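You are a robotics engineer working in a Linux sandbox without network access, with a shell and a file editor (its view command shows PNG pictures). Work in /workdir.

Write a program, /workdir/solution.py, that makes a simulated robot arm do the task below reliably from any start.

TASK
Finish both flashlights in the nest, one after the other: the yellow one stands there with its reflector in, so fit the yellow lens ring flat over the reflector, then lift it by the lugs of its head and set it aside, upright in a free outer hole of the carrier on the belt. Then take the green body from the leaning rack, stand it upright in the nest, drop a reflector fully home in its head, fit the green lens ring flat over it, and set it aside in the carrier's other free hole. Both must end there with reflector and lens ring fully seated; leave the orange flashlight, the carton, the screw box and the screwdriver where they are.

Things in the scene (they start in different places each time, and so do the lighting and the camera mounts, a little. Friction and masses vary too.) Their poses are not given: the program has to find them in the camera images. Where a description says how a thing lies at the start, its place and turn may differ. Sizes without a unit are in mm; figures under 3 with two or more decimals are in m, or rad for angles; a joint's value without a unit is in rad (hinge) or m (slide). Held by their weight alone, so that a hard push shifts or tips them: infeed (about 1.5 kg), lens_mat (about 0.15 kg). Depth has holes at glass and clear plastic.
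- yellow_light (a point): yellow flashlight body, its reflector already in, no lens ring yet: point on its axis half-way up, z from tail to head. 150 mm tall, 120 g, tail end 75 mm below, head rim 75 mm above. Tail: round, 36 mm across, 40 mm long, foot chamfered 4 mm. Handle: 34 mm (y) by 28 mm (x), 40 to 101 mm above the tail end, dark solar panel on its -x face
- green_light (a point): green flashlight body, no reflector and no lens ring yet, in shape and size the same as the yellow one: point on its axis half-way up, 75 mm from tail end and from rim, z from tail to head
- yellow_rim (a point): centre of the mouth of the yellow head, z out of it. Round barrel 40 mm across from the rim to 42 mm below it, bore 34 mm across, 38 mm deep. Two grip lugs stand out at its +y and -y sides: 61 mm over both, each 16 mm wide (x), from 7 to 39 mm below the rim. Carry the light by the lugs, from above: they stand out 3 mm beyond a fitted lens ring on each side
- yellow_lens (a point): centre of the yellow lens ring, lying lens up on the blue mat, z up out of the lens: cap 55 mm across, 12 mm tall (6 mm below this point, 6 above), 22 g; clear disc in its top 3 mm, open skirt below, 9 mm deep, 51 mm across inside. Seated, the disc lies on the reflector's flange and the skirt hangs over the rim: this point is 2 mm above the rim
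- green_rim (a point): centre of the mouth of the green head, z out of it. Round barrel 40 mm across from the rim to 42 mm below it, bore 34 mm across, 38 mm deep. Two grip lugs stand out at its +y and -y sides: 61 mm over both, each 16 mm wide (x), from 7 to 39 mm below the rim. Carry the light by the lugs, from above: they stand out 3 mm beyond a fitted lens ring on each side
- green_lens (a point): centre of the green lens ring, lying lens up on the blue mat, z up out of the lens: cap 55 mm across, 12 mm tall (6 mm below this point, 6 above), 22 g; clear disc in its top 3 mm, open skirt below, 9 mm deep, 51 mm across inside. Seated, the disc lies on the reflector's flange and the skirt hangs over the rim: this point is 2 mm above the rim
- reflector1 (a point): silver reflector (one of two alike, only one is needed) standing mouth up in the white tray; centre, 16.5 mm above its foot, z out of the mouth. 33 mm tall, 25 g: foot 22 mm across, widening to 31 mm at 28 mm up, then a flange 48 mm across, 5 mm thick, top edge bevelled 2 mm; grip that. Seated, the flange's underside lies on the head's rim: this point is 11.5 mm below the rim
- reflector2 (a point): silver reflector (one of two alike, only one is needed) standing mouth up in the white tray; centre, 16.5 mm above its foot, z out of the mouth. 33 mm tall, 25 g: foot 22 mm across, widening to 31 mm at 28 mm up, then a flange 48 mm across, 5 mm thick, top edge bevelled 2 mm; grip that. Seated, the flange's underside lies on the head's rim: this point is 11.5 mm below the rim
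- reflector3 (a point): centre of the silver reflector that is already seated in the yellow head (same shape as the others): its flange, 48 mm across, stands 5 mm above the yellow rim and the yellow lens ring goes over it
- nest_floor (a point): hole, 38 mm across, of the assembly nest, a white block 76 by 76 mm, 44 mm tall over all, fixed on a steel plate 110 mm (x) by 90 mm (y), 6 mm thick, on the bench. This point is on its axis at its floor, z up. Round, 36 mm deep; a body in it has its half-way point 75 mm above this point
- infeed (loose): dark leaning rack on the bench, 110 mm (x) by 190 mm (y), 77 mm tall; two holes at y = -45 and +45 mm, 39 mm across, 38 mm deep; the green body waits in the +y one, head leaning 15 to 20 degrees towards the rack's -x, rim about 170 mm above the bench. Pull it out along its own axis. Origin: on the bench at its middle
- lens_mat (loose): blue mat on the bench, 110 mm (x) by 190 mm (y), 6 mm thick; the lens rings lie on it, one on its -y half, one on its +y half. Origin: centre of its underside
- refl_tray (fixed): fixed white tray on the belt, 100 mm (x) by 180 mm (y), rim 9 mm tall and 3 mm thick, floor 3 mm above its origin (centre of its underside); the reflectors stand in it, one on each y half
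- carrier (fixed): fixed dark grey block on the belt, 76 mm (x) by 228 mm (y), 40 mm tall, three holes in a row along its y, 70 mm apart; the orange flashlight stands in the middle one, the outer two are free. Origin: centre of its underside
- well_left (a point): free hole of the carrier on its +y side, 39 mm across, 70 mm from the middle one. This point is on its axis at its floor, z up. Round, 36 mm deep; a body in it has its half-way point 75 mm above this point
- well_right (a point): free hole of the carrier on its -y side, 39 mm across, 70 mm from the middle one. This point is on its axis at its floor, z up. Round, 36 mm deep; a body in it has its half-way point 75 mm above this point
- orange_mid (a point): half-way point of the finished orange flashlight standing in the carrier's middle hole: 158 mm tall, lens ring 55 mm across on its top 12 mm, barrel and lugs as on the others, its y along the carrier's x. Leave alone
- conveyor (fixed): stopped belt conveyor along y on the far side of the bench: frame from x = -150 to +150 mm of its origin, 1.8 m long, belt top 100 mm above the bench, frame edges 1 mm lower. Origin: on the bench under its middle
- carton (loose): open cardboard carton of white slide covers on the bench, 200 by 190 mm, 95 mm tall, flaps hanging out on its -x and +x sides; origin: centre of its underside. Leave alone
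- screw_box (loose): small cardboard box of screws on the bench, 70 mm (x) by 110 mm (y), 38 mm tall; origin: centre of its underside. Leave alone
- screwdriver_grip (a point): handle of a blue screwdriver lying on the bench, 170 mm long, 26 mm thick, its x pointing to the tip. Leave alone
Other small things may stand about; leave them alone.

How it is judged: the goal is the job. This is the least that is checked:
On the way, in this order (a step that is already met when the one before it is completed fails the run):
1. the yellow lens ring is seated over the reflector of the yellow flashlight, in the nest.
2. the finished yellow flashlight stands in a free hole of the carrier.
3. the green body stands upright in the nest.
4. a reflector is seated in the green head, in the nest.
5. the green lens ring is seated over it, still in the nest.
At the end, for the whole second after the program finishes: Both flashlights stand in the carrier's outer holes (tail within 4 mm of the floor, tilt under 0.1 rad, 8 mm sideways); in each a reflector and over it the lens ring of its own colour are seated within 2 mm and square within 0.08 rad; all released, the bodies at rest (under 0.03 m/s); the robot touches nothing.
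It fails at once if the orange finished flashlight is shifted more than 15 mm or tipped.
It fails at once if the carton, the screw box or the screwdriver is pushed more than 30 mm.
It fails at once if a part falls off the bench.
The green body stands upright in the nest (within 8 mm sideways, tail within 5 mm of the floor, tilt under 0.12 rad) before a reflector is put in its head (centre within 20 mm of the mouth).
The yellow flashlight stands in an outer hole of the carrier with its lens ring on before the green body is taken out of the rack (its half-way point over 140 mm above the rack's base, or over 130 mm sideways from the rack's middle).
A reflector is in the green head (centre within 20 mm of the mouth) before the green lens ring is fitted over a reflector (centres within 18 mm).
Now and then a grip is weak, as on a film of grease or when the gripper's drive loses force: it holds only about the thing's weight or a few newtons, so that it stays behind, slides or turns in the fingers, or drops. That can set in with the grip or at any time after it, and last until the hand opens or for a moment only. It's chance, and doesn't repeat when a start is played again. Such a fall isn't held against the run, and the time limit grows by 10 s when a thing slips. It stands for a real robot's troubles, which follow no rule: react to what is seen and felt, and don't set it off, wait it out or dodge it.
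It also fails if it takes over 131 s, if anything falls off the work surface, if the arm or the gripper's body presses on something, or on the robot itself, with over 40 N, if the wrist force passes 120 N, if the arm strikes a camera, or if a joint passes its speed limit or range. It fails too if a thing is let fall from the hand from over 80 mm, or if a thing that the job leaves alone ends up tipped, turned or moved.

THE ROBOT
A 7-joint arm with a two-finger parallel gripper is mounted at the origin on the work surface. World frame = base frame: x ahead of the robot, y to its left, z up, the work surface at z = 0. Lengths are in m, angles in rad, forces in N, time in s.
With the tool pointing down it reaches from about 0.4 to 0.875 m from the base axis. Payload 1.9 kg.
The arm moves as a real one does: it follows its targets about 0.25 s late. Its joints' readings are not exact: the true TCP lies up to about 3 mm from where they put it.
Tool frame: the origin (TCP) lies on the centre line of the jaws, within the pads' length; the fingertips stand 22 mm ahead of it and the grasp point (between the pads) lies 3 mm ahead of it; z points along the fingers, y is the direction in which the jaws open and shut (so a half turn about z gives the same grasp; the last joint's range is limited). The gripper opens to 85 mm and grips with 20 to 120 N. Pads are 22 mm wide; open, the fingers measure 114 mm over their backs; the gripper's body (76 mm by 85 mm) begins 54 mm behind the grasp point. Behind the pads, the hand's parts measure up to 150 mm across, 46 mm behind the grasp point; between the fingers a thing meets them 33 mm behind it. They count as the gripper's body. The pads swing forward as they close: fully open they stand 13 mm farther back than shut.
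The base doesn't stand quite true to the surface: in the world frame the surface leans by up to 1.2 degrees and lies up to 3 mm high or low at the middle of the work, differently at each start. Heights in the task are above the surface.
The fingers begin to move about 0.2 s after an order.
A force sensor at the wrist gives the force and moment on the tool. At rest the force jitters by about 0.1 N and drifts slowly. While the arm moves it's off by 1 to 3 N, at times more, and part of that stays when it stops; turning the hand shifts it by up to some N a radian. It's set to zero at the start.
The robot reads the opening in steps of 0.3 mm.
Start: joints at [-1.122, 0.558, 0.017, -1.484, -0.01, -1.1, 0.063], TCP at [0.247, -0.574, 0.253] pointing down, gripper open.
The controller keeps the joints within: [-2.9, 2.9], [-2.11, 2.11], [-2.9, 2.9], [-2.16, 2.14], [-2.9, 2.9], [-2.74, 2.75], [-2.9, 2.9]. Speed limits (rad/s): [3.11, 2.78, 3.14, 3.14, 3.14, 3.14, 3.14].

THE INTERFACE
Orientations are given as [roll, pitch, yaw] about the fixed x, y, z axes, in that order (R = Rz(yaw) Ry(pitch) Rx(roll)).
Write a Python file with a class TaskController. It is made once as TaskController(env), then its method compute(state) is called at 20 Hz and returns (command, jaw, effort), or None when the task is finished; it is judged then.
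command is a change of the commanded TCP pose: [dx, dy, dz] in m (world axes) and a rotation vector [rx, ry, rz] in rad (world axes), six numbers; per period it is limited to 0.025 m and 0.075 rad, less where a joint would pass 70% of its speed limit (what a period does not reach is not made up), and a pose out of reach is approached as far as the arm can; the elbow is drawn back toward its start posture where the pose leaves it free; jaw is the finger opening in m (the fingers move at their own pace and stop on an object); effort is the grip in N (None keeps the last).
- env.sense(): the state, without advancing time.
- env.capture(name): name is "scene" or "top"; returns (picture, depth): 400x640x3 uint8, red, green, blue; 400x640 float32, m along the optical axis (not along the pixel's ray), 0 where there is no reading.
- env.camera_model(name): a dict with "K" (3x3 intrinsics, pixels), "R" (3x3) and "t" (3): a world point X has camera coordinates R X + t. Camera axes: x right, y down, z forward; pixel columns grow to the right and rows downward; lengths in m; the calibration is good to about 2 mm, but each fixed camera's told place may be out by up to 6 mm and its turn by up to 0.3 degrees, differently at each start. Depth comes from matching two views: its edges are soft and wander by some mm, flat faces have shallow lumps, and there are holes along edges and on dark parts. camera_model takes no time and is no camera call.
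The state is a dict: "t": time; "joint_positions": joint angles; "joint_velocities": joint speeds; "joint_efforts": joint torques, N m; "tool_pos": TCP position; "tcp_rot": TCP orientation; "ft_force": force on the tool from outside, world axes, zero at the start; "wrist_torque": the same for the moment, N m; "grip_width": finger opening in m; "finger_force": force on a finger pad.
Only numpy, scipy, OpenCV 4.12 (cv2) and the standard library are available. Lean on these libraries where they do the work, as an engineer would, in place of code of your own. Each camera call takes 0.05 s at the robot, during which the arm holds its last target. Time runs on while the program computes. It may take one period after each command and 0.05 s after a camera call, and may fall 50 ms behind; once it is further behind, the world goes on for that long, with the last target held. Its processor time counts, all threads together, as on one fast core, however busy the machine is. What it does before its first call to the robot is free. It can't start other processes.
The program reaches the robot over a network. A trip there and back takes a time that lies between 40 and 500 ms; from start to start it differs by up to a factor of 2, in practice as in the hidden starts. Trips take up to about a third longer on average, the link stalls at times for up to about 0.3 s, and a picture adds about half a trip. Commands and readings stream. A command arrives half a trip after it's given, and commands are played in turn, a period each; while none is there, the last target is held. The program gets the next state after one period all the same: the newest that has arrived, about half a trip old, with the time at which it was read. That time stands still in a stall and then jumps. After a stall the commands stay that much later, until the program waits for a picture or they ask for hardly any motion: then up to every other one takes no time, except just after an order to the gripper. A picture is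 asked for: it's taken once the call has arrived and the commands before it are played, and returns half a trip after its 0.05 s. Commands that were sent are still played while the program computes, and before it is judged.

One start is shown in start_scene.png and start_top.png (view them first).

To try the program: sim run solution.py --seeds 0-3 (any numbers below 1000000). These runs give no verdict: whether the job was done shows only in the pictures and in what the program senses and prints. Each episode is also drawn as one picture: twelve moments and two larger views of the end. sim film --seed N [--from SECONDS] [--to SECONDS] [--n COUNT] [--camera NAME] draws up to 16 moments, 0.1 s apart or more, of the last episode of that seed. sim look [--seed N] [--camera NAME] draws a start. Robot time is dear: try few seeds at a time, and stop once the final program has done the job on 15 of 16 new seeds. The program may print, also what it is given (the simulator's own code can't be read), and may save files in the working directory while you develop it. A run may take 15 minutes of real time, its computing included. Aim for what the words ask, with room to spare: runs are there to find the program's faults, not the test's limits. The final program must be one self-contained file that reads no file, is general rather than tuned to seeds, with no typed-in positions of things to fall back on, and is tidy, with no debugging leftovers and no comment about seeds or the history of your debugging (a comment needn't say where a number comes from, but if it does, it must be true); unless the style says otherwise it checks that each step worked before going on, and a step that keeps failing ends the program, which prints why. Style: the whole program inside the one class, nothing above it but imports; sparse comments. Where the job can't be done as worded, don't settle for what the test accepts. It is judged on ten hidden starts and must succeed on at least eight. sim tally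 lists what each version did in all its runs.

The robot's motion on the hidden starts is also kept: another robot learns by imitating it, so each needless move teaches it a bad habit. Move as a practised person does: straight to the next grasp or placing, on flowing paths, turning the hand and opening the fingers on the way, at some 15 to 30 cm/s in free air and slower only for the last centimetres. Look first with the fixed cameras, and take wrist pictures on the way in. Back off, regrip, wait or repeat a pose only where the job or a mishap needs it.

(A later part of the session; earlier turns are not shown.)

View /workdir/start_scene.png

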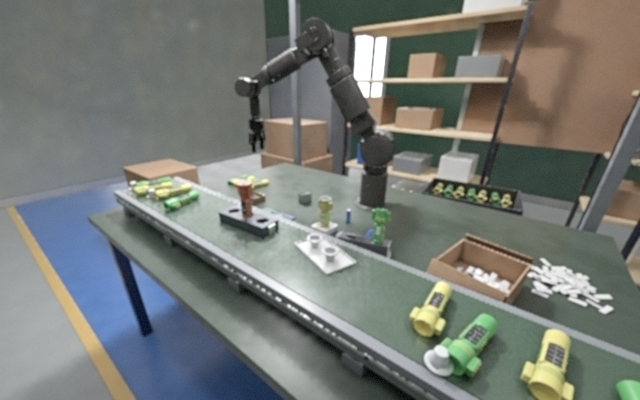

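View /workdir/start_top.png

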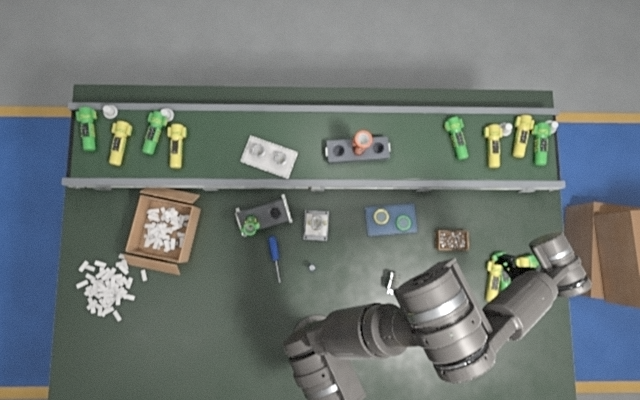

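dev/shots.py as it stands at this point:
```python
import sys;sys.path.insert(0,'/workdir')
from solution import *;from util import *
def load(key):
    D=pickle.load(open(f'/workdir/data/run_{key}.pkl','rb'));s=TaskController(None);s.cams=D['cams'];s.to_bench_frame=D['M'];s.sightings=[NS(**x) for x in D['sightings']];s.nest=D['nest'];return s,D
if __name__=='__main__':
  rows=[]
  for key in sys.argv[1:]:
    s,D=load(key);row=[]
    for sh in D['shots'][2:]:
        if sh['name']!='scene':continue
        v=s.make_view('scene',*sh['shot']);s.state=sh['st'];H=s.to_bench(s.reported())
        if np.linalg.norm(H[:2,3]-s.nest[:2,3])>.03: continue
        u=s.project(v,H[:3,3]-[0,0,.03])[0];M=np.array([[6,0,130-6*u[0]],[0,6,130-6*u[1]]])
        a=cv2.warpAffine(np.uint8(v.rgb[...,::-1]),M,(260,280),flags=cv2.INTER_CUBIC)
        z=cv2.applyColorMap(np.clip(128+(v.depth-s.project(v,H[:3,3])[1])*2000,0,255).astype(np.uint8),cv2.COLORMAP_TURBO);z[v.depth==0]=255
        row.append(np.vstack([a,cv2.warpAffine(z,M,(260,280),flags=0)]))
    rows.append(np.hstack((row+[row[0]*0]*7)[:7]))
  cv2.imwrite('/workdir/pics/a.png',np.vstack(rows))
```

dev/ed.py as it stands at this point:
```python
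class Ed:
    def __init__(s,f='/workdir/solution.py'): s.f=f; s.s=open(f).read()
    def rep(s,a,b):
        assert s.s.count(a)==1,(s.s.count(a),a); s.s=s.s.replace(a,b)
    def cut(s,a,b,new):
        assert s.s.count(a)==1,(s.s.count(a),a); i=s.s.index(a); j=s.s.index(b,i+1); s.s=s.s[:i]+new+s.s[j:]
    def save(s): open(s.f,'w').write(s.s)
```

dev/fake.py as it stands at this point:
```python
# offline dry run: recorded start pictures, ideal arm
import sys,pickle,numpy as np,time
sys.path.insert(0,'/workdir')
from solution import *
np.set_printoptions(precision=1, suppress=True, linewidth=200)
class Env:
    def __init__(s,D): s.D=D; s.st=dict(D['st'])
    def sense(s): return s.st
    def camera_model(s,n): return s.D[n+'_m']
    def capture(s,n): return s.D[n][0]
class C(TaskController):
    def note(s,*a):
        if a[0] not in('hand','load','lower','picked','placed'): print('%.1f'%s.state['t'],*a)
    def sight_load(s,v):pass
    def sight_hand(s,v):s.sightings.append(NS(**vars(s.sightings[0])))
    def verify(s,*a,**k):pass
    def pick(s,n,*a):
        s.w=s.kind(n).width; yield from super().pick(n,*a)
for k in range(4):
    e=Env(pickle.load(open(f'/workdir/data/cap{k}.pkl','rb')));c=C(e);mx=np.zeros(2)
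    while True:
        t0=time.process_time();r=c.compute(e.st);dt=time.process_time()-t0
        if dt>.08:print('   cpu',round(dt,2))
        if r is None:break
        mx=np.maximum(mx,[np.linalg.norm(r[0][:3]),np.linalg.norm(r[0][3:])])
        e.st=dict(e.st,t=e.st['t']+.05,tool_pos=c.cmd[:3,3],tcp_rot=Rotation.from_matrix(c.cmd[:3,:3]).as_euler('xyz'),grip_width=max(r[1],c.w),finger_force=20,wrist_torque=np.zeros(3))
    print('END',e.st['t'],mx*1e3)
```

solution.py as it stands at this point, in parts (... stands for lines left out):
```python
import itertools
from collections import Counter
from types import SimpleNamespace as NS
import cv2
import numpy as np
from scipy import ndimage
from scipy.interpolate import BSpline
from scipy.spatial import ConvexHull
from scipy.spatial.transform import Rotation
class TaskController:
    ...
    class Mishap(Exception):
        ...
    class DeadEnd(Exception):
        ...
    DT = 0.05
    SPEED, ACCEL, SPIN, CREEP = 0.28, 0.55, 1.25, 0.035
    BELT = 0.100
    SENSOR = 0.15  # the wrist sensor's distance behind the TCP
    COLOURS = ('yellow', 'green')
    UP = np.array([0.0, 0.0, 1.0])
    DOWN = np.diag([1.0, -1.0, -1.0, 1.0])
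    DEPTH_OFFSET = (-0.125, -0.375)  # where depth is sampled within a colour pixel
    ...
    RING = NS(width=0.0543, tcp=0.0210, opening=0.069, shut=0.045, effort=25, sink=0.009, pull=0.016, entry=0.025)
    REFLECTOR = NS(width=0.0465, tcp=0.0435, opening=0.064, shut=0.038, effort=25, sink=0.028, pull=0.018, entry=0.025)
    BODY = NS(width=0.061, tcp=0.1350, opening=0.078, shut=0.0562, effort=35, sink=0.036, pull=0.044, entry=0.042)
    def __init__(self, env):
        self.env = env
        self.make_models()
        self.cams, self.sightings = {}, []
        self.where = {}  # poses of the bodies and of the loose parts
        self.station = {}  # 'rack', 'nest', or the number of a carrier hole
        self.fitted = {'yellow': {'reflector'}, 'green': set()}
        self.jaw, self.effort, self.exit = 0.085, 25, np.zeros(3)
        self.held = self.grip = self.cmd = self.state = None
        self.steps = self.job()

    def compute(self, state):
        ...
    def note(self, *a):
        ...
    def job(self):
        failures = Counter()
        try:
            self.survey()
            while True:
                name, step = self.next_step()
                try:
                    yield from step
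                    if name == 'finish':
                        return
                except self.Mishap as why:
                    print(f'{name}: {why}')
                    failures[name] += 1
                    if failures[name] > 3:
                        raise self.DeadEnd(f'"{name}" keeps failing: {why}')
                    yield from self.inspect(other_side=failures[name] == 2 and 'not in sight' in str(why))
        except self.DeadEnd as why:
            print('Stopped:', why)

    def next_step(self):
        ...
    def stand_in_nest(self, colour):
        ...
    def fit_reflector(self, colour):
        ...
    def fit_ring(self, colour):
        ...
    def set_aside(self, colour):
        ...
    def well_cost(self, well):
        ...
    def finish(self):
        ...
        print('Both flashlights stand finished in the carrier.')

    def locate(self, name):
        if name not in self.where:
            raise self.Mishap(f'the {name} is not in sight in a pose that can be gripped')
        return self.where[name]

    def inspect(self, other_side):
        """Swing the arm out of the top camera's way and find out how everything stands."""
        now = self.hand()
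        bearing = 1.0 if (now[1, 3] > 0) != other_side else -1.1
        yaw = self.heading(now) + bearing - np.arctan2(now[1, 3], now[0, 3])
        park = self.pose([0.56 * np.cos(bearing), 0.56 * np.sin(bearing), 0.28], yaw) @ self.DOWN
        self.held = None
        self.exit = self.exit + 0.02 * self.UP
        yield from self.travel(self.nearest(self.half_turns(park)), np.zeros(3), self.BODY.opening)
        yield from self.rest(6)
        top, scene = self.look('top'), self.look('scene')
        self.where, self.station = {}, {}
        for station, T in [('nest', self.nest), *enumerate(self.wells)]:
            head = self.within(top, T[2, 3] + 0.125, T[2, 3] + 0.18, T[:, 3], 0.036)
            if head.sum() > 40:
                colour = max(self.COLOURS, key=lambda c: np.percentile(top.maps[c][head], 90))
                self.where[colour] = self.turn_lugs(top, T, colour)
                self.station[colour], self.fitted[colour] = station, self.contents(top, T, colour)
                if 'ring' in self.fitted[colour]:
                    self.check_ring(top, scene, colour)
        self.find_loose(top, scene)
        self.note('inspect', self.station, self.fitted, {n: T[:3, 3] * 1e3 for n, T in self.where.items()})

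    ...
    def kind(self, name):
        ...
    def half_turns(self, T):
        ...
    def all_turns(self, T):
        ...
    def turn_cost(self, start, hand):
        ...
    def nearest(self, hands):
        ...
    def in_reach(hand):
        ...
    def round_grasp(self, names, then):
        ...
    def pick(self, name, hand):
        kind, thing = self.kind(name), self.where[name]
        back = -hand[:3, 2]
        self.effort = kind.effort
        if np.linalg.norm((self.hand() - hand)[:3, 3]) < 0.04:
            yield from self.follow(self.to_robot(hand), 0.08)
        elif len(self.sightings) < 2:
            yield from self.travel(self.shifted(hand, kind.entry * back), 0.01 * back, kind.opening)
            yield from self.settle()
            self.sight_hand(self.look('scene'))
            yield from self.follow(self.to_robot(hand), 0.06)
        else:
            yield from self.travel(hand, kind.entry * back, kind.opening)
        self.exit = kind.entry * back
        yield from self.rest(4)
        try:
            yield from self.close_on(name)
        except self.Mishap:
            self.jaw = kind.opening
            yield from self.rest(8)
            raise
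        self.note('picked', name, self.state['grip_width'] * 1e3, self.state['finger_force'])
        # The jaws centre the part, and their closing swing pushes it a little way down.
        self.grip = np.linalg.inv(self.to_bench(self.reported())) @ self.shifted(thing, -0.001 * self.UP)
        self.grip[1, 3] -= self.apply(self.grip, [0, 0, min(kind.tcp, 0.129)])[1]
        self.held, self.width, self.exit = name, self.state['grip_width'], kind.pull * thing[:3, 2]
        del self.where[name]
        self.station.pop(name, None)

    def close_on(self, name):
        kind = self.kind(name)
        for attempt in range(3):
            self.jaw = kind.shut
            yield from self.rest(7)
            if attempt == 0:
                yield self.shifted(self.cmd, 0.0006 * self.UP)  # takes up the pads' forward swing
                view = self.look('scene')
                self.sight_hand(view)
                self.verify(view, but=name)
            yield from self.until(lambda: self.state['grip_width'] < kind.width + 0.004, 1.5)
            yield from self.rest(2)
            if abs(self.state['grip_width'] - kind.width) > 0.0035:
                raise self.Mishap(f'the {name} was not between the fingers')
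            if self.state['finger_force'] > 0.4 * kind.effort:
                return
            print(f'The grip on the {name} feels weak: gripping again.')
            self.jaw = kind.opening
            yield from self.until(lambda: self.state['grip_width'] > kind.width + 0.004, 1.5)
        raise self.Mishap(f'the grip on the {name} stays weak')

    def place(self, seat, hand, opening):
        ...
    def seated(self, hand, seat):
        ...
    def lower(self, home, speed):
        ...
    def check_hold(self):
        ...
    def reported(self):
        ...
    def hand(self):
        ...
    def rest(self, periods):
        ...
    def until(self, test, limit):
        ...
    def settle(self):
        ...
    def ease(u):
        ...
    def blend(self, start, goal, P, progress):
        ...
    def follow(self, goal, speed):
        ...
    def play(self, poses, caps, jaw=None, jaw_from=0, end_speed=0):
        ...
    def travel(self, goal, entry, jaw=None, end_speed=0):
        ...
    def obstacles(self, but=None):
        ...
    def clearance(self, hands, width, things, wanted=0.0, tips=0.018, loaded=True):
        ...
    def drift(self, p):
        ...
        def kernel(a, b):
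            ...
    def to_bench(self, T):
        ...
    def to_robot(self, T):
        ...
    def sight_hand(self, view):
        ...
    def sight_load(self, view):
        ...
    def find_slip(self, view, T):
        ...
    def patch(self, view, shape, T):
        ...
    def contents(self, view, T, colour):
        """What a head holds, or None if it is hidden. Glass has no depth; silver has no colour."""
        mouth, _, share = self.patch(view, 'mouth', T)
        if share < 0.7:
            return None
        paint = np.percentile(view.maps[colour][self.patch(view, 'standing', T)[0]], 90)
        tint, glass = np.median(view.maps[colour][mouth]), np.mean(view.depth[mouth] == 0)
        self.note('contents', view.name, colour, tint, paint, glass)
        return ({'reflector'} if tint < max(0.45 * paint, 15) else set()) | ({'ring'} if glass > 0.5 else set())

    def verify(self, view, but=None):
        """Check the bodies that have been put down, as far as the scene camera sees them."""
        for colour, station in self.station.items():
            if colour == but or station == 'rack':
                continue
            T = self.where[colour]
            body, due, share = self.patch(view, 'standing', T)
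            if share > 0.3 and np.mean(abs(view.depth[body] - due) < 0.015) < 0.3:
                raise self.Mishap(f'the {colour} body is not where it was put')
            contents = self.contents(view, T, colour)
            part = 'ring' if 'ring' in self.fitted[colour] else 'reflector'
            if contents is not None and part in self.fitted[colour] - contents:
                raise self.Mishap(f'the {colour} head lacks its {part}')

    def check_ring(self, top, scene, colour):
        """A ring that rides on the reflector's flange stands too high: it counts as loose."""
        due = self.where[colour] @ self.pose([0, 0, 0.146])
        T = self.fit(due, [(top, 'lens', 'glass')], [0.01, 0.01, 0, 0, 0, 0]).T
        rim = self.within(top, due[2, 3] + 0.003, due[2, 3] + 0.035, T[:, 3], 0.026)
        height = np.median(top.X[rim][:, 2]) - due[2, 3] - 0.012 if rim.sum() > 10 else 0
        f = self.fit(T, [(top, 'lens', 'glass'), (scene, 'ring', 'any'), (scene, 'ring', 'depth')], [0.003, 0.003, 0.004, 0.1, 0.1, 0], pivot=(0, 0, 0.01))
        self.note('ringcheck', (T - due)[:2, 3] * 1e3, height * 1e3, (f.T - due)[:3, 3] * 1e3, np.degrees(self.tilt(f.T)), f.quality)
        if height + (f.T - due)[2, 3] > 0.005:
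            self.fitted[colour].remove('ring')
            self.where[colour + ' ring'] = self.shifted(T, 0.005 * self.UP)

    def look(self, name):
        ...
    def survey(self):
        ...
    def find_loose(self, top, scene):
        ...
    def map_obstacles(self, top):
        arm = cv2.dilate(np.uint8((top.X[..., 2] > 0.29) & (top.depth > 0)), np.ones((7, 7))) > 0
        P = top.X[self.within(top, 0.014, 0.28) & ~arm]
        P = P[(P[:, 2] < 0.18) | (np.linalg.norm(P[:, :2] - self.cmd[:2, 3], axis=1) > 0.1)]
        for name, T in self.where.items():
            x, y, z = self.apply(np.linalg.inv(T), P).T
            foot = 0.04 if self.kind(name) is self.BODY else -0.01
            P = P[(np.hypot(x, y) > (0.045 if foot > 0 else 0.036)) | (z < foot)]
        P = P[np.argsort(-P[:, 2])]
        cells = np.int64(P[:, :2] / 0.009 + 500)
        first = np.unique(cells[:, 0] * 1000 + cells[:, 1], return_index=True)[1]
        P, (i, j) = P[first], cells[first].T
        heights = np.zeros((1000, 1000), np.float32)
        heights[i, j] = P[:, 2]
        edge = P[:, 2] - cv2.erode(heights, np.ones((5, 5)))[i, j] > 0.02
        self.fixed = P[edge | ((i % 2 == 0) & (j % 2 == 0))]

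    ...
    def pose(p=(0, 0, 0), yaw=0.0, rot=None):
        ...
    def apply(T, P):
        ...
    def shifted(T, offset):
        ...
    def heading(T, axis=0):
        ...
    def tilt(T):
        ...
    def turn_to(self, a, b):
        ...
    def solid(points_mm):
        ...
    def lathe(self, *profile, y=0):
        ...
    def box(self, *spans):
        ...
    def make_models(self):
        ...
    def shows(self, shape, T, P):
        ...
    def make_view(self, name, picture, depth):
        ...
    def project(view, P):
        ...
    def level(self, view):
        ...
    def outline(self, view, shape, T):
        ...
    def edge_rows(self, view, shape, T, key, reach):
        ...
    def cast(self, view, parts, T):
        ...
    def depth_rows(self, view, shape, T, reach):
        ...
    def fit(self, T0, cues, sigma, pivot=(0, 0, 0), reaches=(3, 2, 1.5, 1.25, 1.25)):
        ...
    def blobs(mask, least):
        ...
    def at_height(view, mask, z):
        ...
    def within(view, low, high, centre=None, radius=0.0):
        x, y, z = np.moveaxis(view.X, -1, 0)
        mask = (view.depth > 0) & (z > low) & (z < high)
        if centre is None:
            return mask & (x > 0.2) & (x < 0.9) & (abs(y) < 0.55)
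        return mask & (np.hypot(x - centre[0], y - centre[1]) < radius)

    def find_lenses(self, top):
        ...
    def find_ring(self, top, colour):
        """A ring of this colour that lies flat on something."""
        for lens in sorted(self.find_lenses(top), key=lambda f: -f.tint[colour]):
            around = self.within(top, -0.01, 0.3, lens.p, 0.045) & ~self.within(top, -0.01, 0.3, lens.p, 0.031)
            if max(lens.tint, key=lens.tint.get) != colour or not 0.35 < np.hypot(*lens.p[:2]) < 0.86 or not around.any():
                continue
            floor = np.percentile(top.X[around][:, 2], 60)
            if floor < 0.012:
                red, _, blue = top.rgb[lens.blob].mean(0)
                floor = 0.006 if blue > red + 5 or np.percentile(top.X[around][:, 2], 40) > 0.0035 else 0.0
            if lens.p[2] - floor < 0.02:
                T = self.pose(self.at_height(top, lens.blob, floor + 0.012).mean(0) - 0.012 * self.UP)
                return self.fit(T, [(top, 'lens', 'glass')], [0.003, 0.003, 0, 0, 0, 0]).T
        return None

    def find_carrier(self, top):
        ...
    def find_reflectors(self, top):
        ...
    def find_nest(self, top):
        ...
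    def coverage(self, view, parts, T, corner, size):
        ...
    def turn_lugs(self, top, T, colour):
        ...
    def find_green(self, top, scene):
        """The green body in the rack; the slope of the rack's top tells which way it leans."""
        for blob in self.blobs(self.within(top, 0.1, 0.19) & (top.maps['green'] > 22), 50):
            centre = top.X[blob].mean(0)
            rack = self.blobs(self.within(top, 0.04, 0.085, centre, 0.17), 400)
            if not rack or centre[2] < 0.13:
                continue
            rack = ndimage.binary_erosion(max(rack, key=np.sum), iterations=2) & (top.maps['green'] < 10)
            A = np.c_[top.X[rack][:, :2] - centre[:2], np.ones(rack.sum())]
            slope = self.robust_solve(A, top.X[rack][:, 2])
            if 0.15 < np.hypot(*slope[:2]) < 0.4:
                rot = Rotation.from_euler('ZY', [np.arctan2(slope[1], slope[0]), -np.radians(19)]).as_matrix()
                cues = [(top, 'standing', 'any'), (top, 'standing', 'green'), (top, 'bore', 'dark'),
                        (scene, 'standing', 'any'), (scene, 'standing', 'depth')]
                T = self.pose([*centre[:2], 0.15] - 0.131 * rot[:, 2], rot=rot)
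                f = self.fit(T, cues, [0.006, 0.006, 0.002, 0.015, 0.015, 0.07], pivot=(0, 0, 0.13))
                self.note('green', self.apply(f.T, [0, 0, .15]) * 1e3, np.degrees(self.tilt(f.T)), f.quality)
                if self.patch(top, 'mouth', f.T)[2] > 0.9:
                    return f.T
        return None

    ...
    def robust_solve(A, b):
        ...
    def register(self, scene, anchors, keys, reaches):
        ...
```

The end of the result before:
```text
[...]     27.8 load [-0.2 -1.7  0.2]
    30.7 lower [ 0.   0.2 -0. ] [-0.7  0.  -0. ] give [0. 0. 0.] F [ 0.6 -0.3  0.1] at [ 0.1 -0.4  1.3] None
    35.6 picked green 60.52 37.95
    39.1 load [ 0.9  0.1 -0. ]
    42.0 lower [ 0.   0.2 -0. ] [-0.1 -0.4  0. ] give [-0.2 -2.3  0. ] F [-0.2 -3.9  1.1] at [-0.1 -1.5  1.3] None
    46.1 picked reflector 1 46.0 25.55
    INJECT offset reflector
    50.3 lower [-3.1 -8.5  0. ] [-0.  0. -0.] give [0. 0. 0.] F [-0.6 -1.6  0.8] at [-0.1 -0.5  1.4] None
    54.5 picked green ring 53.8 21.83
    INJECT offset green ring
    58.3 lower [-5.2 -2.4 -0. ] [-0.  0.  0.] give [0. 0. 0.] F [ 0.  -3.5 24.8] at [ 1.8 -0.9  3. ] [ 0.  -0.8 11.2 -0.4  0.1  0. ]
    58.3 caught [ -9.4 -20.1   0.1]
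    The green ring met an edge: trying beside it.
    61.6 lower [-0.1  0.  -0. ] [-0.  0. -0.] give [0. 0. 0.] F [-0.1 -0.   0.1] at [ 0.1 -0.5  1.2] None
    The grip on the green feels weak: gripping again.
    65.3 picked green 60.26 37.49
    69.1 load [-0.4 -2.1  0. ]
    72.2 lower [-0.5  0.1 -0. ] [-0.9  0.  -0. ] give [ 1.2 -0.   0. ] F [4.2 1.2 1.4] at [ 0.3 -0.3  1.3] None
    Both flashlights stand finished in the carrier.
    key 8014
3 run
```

```bash
cd /workdir/dev; cat > fin.py <<'E'
from shots import *;import glob
T_=[]
for key in sys.argv[1:]:
    s,D=load(key);sh=D['shots'][-1]
    if sh['name']!='scene':continue
    v=s.make_view('scene',*sh['shot']);o=[]
    for c in s.COLOURS:
        T=sh['where'][c];due=T@s.pose([0,0,.146])
        b=s.fit(T,[(v,'finished','depth'),(v,'finished','any')],[.002,.002,0,0,0,0]).T@s.pose([0,0,.146])
        f=s.fit(b,[(v,'ring','any'),(v,'ring','depth')],[.002,.002,.004,.1,.1,0],pivot=(0,0,.01))
        o+=[c,(f.T-due)[:3,3]*1e3,'tilt %.1f'%np.degrees(s.tilt(f.T))]
    print(key,*o)
    p=(sh['where']['yellow']+sh['where']['green'])[:3,3]/2+[0,0,.1];u=s.project(v,p)[0];M=np.array([[4.5,0,235-4.5*u[0]],[0,4.5,170-4.5*u[1]]])
    T_.append(cv2.warpAffine(np.uint8(v.rgb[...,::-1]),M,(470,380),flags=cv2.INTER_CUBIC))
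T_+=[T_[0]*0]*(-len(T_)%4)
cv2.imwrite('../pics/a.png',np.vstack([np.hstack(T_[i:i+4]) for i in range(0,len(T_),4)]))
E
python3 fin.py 4299 7339 7146 2034 2863 8374 2716 2575 8014 3124 0784; grep -h room /tmp/out_6-13.txt | awk '{printf $3" "}'; echo; grep -h route /tmp/out_6-13.txt | awk '{printf $3":"$4" "}'; python3 - <<'E'
from shots import *
s,D=load('2863')
for sh in D['shots']:
    if sh['name']=='top' and 60<sh['st']['t']<63: cv2.imwrite('../pics/b.png',cv2.resize(sh['shot'][0][100:300,150:450,::-1],None,fx=4,fy=4,interpolation=cv2.INTER_CUBIC))
E
```

View /workdir/pics/a.png

View /workdir/pics/b.png

```text
4299 yellow [-0.5  -2.2   1.16] tilt 3.0 green [ 0.44 -3.61 -0.42] tilt 4.3
7339 yellow [-2.4  -0.48  1.62] tilt 0.8 green [ 1.71 -1.52  0.96] tilt 2.5
7146 yellow [ 0.72 -2.26  1.36] tilt 3.5 green [ 2.38 -2.69  0.23] tilt 1.8
2034 yellow [ 1.01 -0.39  1.76] tilt 4.9 green [-0.04  0.9   0.74] tilt 2.5
2863 yellow [-0.3   1.47  1.12] tilt 2.1 green [ 2.2  -3.22  1.09] tilt 1.6
8374 yellow [-0.25 -1.77  0.81] tilt 2.3 green [-0.57  2.54  3.6 ] tilt 7.8
2716 yellow [ 0.1  -0.28  1.17] tilt 2.5 green [ 0.09 -2.21  0.79] tilt 1.1
2575 yellow [ 0.1  -0.17  1.89] tilt 1.5 green [ 0.15 -0.74 -0.98] tilt 3.8
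8014 yellow [-0.8  -0.73  4.03] tilt 9.1 green [ 0.33 -2.66  1.35] tilt 2.1
3124 yellow [ 0.8  -0.73  1.62] tilt 0.3 green [-0.07 -1.8   2.74] tilt 8.3
0784 yellow [-0.53  0.63  0.54] tilt 2.2 green [ 0.33 -1.43 -0.4 ] tilt 4.7
12.48 18.25 22.98 24.16 19.1 26.02 12.7 14.48 31.38 15.85 13.36 12.67 13.84 18.8 15.67 20.19 11.23 23.32 20.42 14.34 13.05 14.73 9.5 20.09 
1:29.29 4:7.15 67:-4.14 4:7.19 9:3.0 1:4.85 5:8.61 4:-0.31 4:13.65 5:-0.06 93:0.08 7:0.98 4:1.39 4:5.18 9:3.0 1:5.55 1:8.22 7:0.22 4:5.3 4:0.99 1:19.2 2:0.19 178:-9.91 4:5.73 5:2.68 1:4.82 1:0.46 14:4.03 5:2.84 4:2.8 1:31.84 9:0.79 231:-14.7 4:3.5 5:0.36 1:5.01 1:2.28 8:1.18 4:4.15 4:0.3 205:0.71 21:-0.48 17:-0.38 4:4.32 5:3.0 1:5.85 1:5.15 11:3.6 4:2.05 3:1.12 1:26.85 1:-0.0 4:3.91 4:2.38 5:3.0 1:6.53 1:8.76 14:0.68 5:8.46 7:3.93 1:32.05 5:4.55 4:3.0 4:6.17 7:-0.37 2:5.9 2:9.18 4:-0.38 4:8.23 4:3.0 45:4.96 1:2.2 13:0.85 4:0.94 1:2.31 1:4.55 2:6.56 5:5.85 1:3.75 4:3.0
```

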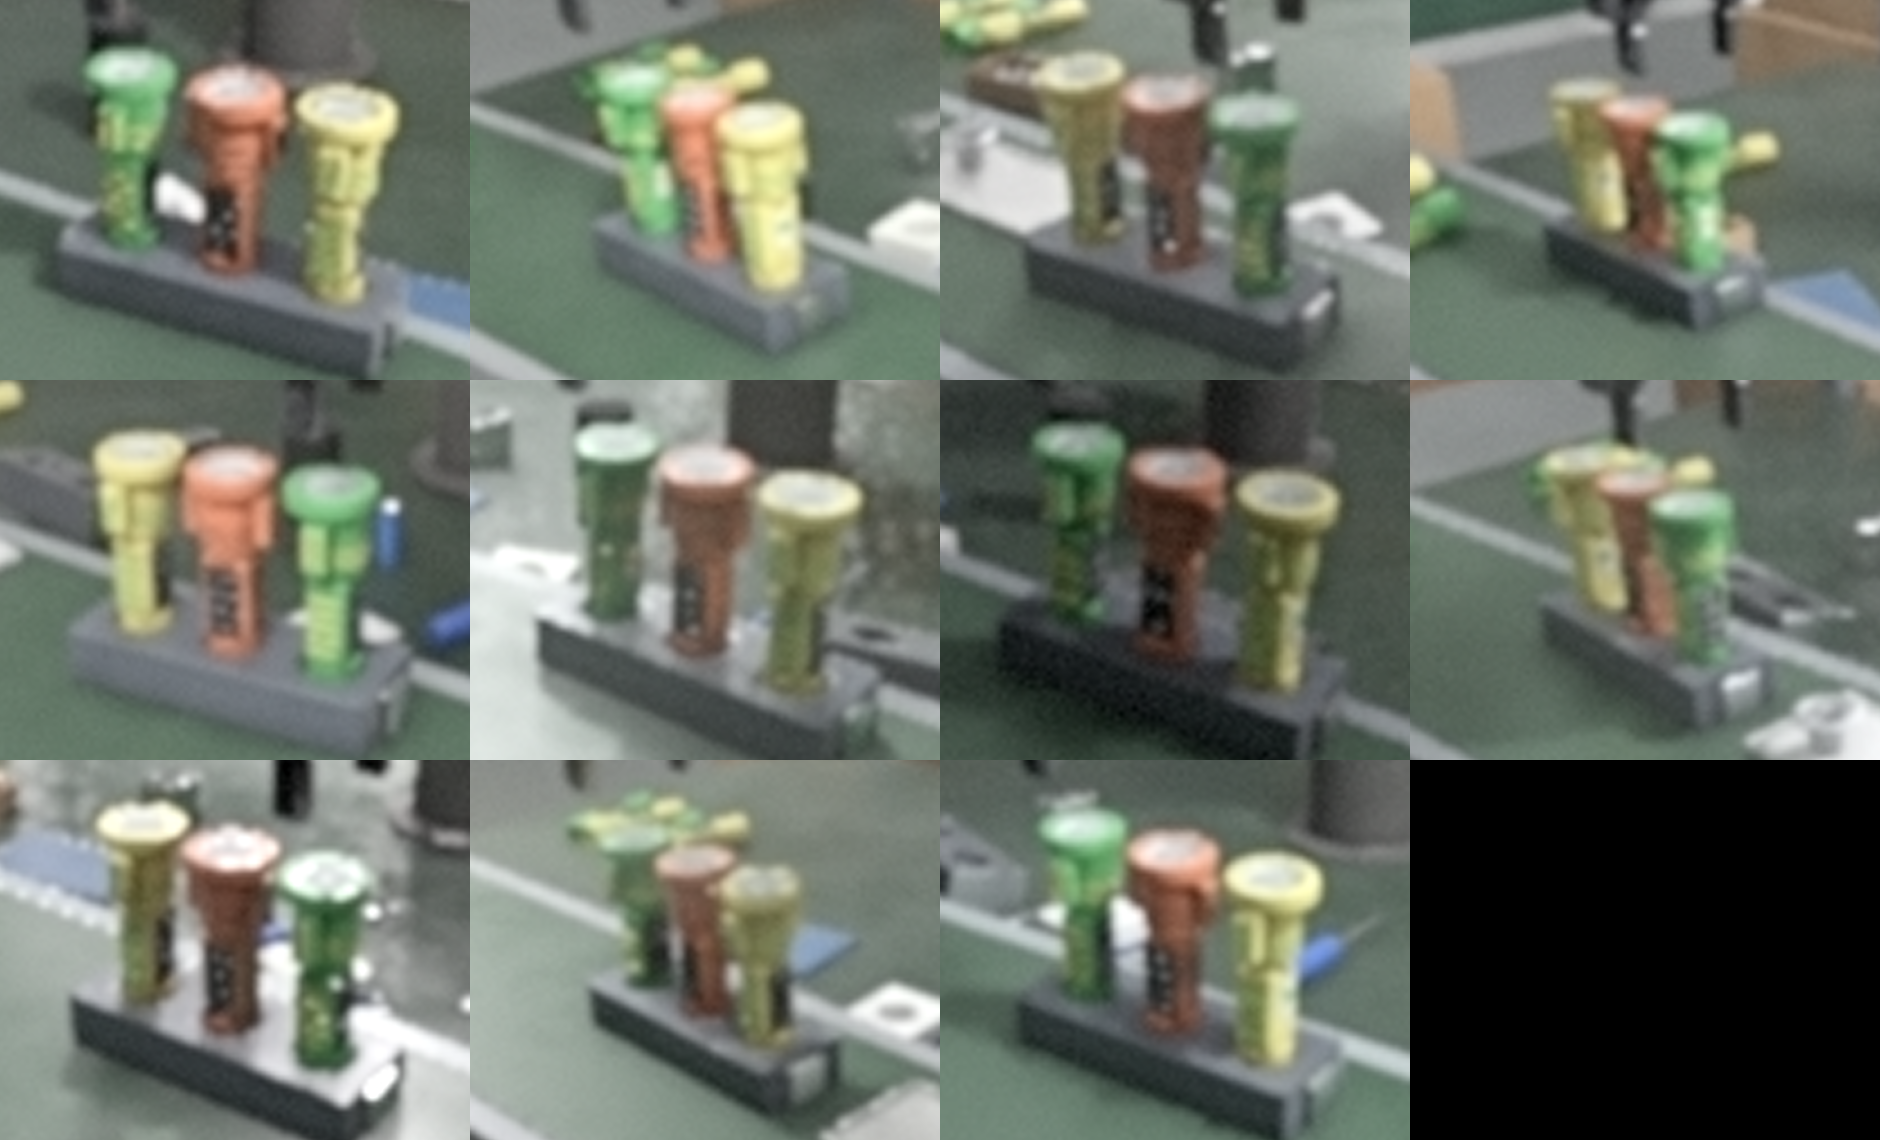

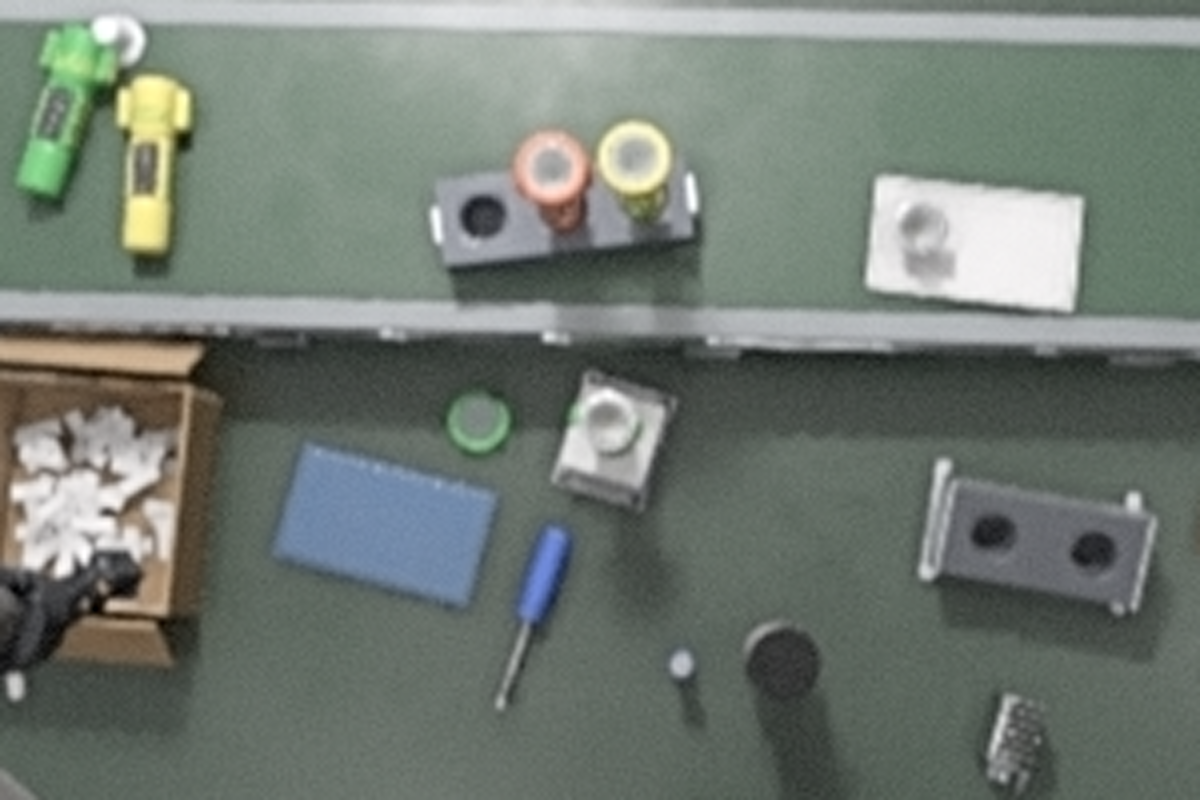

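```bash
cd /workdir/dev; python3 - <<'E'
from ed import Ed
e=Ed()
e.cut("        paint = np.percentile","    def verify","""        silver = np.median(view.maps[colour][mouth]) < 0.11 * np.median(view.maps['bright'][mouth])
        glass = np.mean(view.depth[mouth] == 0) > 0.5
        self.note('contents', view.name, colour, np.median(view.maps[colour][mouth]), np.median(view.maps['bright'][mouth]), np.mean(view.depth[mouth] == 0))
        return {part for part, there in (('reflector', silver), ('ring', glass)) if there}

""")
e.rep("            if colour == but or station == 'rack':","            if colour == but or station == 'rack' or self.inspected.get(colour) == (station, self.fitted[colour]):")
e.rep("        self.find_loose(top, scene)\n","        self.inspected = {c: (station, set(self.fitted[c])) for c, station in self.station.items()}\n        self.find_loose(top, scene)\n")
e.rep("        self.fitted = {'yellow'","        self.inspected, self.sides = {}, {-1}  # what the last inspection saw; the sides the arm stood on meanwhile\n        self.fitted = {'yellow'")
e.rep("self.inspect(other_side=failures[name] == 2 and 'not in sight' in str(why))","self.inspect()")
e.rep("raise self.Mishap(f'the {name} is not in sight in a pose that can be gripped')","""trouble = self.DeadEnd if len(self.sides) == 2 else self.Mishap
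            raise trouble(f'the {name} part is not in sight in a pose that can be gripped')""".replace('the {name} part is not in sight','"{name}" is not in sight'))
e.rep("def inspect(self, other_side):","def inspect(self):")
e.rep("        bearing = 1.0 if (now[1, 3] > 0) != other_side else -1.1\n","""        side = max((-1, 1), key=lambda s: (s not in self.sides, s * now[1, 3]))
        self.sides.add(side)
        bearing = 1.05 * side
""")
e.rep("        self.effort = kind.effort\n","        self.effort, self.sides = kind.effort, set()\n")
e.rep("        self.station.pop(name, None)\n","        self.station.pop(name, None)\n        self.inspected.pop(name, None)\n")
e.cut("                red, _, blue = top.rgb","            if lens.p[2] - floor","""                red, _, blue = top.rgb[around].T
                on_mat = np.mean(blue > 1.1 * red) > 0.4 or np.median(top.X[around][:, 2]) > 0.0045
                floor = 0.006 * on_mat
""")
e.rep("self.pose([*centre[:2], 0.15] - 0.131","self.pose([*centre[:2], 0.153] - 0.131");e.rep("[0.006, 0.006, 0.002, 0.015, 0.015, 0.07]","[0.006, 0.006, 0.0005, 0.015, 0.015, 0.07]")
e.rep("height = np.median(top.X[rim][:, 2]) - due[2, 3] - 0.012 if","height = np.median(top.X[rim][:, 2]) - due[2, 3] - 0.008 if")
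e.rep("if height + (f.T - due)[2, 3] > 0.005:","if (height + (f.T - due)[2, 3]) / 2 > 0.003:")
e.rep("""            yield from self.rest(2)
""","""            touched = self.state['t']
            yield from self.rest(1)
            yield from self.until(lambda: self.state['finger_force'] > 0.4 * kind.effort or self.state['t'] > touched + 0.12, 1.0)
""")
e.rep("return mask & (x > 0.2) & (x < 0.9) & (abs(y) < 0.55)","return mask & (x > 0.2) & (x < 0.9) & (abs(y) < 0.55)")
e.rep("P = top.X[self.within(top, 0.014, 0.28) & ~arm]","P = top.X[self.within(top, 0.014, 0.28, (0.5, 0), 0.7) & ~arm]")
e.save()
E
cat > paths.py <<'E'
from shots import *
out=[]
for key in sys.argv[1:]:
    s,D=load(key);L=D['log'];top=s.make_view('top',*D['shots'][0]['shot']);car=s.find_carrier(top)
    img=np.full((700,620,3),255,np.uint8);best=9
    f=lambda p:(int(310-p[1]*560),int(480-p[0]*560));g=lambda p:(int(310-p[1]*560),int(690-p[2]*800))
    cv2.circle(img,f(car[:3,3]),15,(0,128,255),2)
    P=np.array([(s.to_bench_frame@l[1])[:3,3] for l in L])
    for a,b,l in zip(P,P[1:],L):
        c=(0,0,255) if l[3] else (150,150,150);cv2.line(img,f(a),f(b),c,1,cv2.LINE_AA);cv2.line(img,g(a),g(b),c,1,cv2.LINE_AA)
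        if l[3] in('yellow','green') and a[0]>.5:
            s.state=l[0];H=s.to_bench(s.reported());tail=s.apply(H,[0,0,.135])
            if tail[2]<.262 and H[2,3]>.30: best=min(best,np.hypot(*(tail-car[:3,3])[:2])-.0275-.02)
    print(key,'gap to orange in transit %.1f'%(best*1e3));out.append(img)
cv2.imwrite('../pics/a.png',np.vstack([np.hstack(out[:3]),np.hstack(out[3:6])]))
E
python3 paths.py 8374 2716 2575 3124 0784 2034 4299 7339 7146; cd ..;  OMP_NUM_THREADS=1 python3 dev/fake.py 2>&1| grep -v -E "survey|route|room"
```

View /workdir/pics/a.png

```text
8374 gap to orange in transit 9.0
2716 gap to orange in transit 2.9
2575 gap to orange in transit 21.3
3124 gap to orange in transit 12.6
0784 gap to orange in transit 16.8
2034 gap to orange in transit 5.2
4299 gap to orange in transit 16.6
7339 gap to orange in transit 17.0
7146 gap to orange in transit 21.5
0.0 green [ 354.4 -217.4  170.1] 19.527244023446013 [0.8 0.3 0.5 0.8 0.9]
   cpu 2.18
   cpu 0.09
   cpu 0.13
Both flashlights stand finished in the carrier.
END 46.349999999999504 [14.3 65. ]
0.0 green [ 329.  -294.6  170. ] 18.609822368180765 [0.6 0.2 0.4 0.7 0.9]
   cpu 1.43
   cpu 0.41
   cpu 0.08
   cpu 0.11
   cpu 0.09
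   cpu 0.13
   cpu 0.12
   cpu 0.15
Both flashlights stand finished in the carrier.
END 46.89999999999947 [14.4 64.1]
0.0 green [ 413.8 -322.8  169.6] 19.055939608690032 [0.9 0.3 0.5 0.8 0.9]
   cpu 1.9
   cpu 0.08
Both flashlights stand finished in the carrier.
END 46.89999999999947 [14.3 65. ]
0.0 green [ 294.7 -299.8  169.9] 18.87481084665734 [0.8 0.2 0.4 0.3 0.9]
   cpu 1.99
   cpu 0.1
   cpu 0.09
   cpu 0.13
   cpu 0.13
   cpu 0.09
   cpu 0.16
Both flashlights stand finished in the carrier.
END 45.49999999999955 [14.4 63.8]
```

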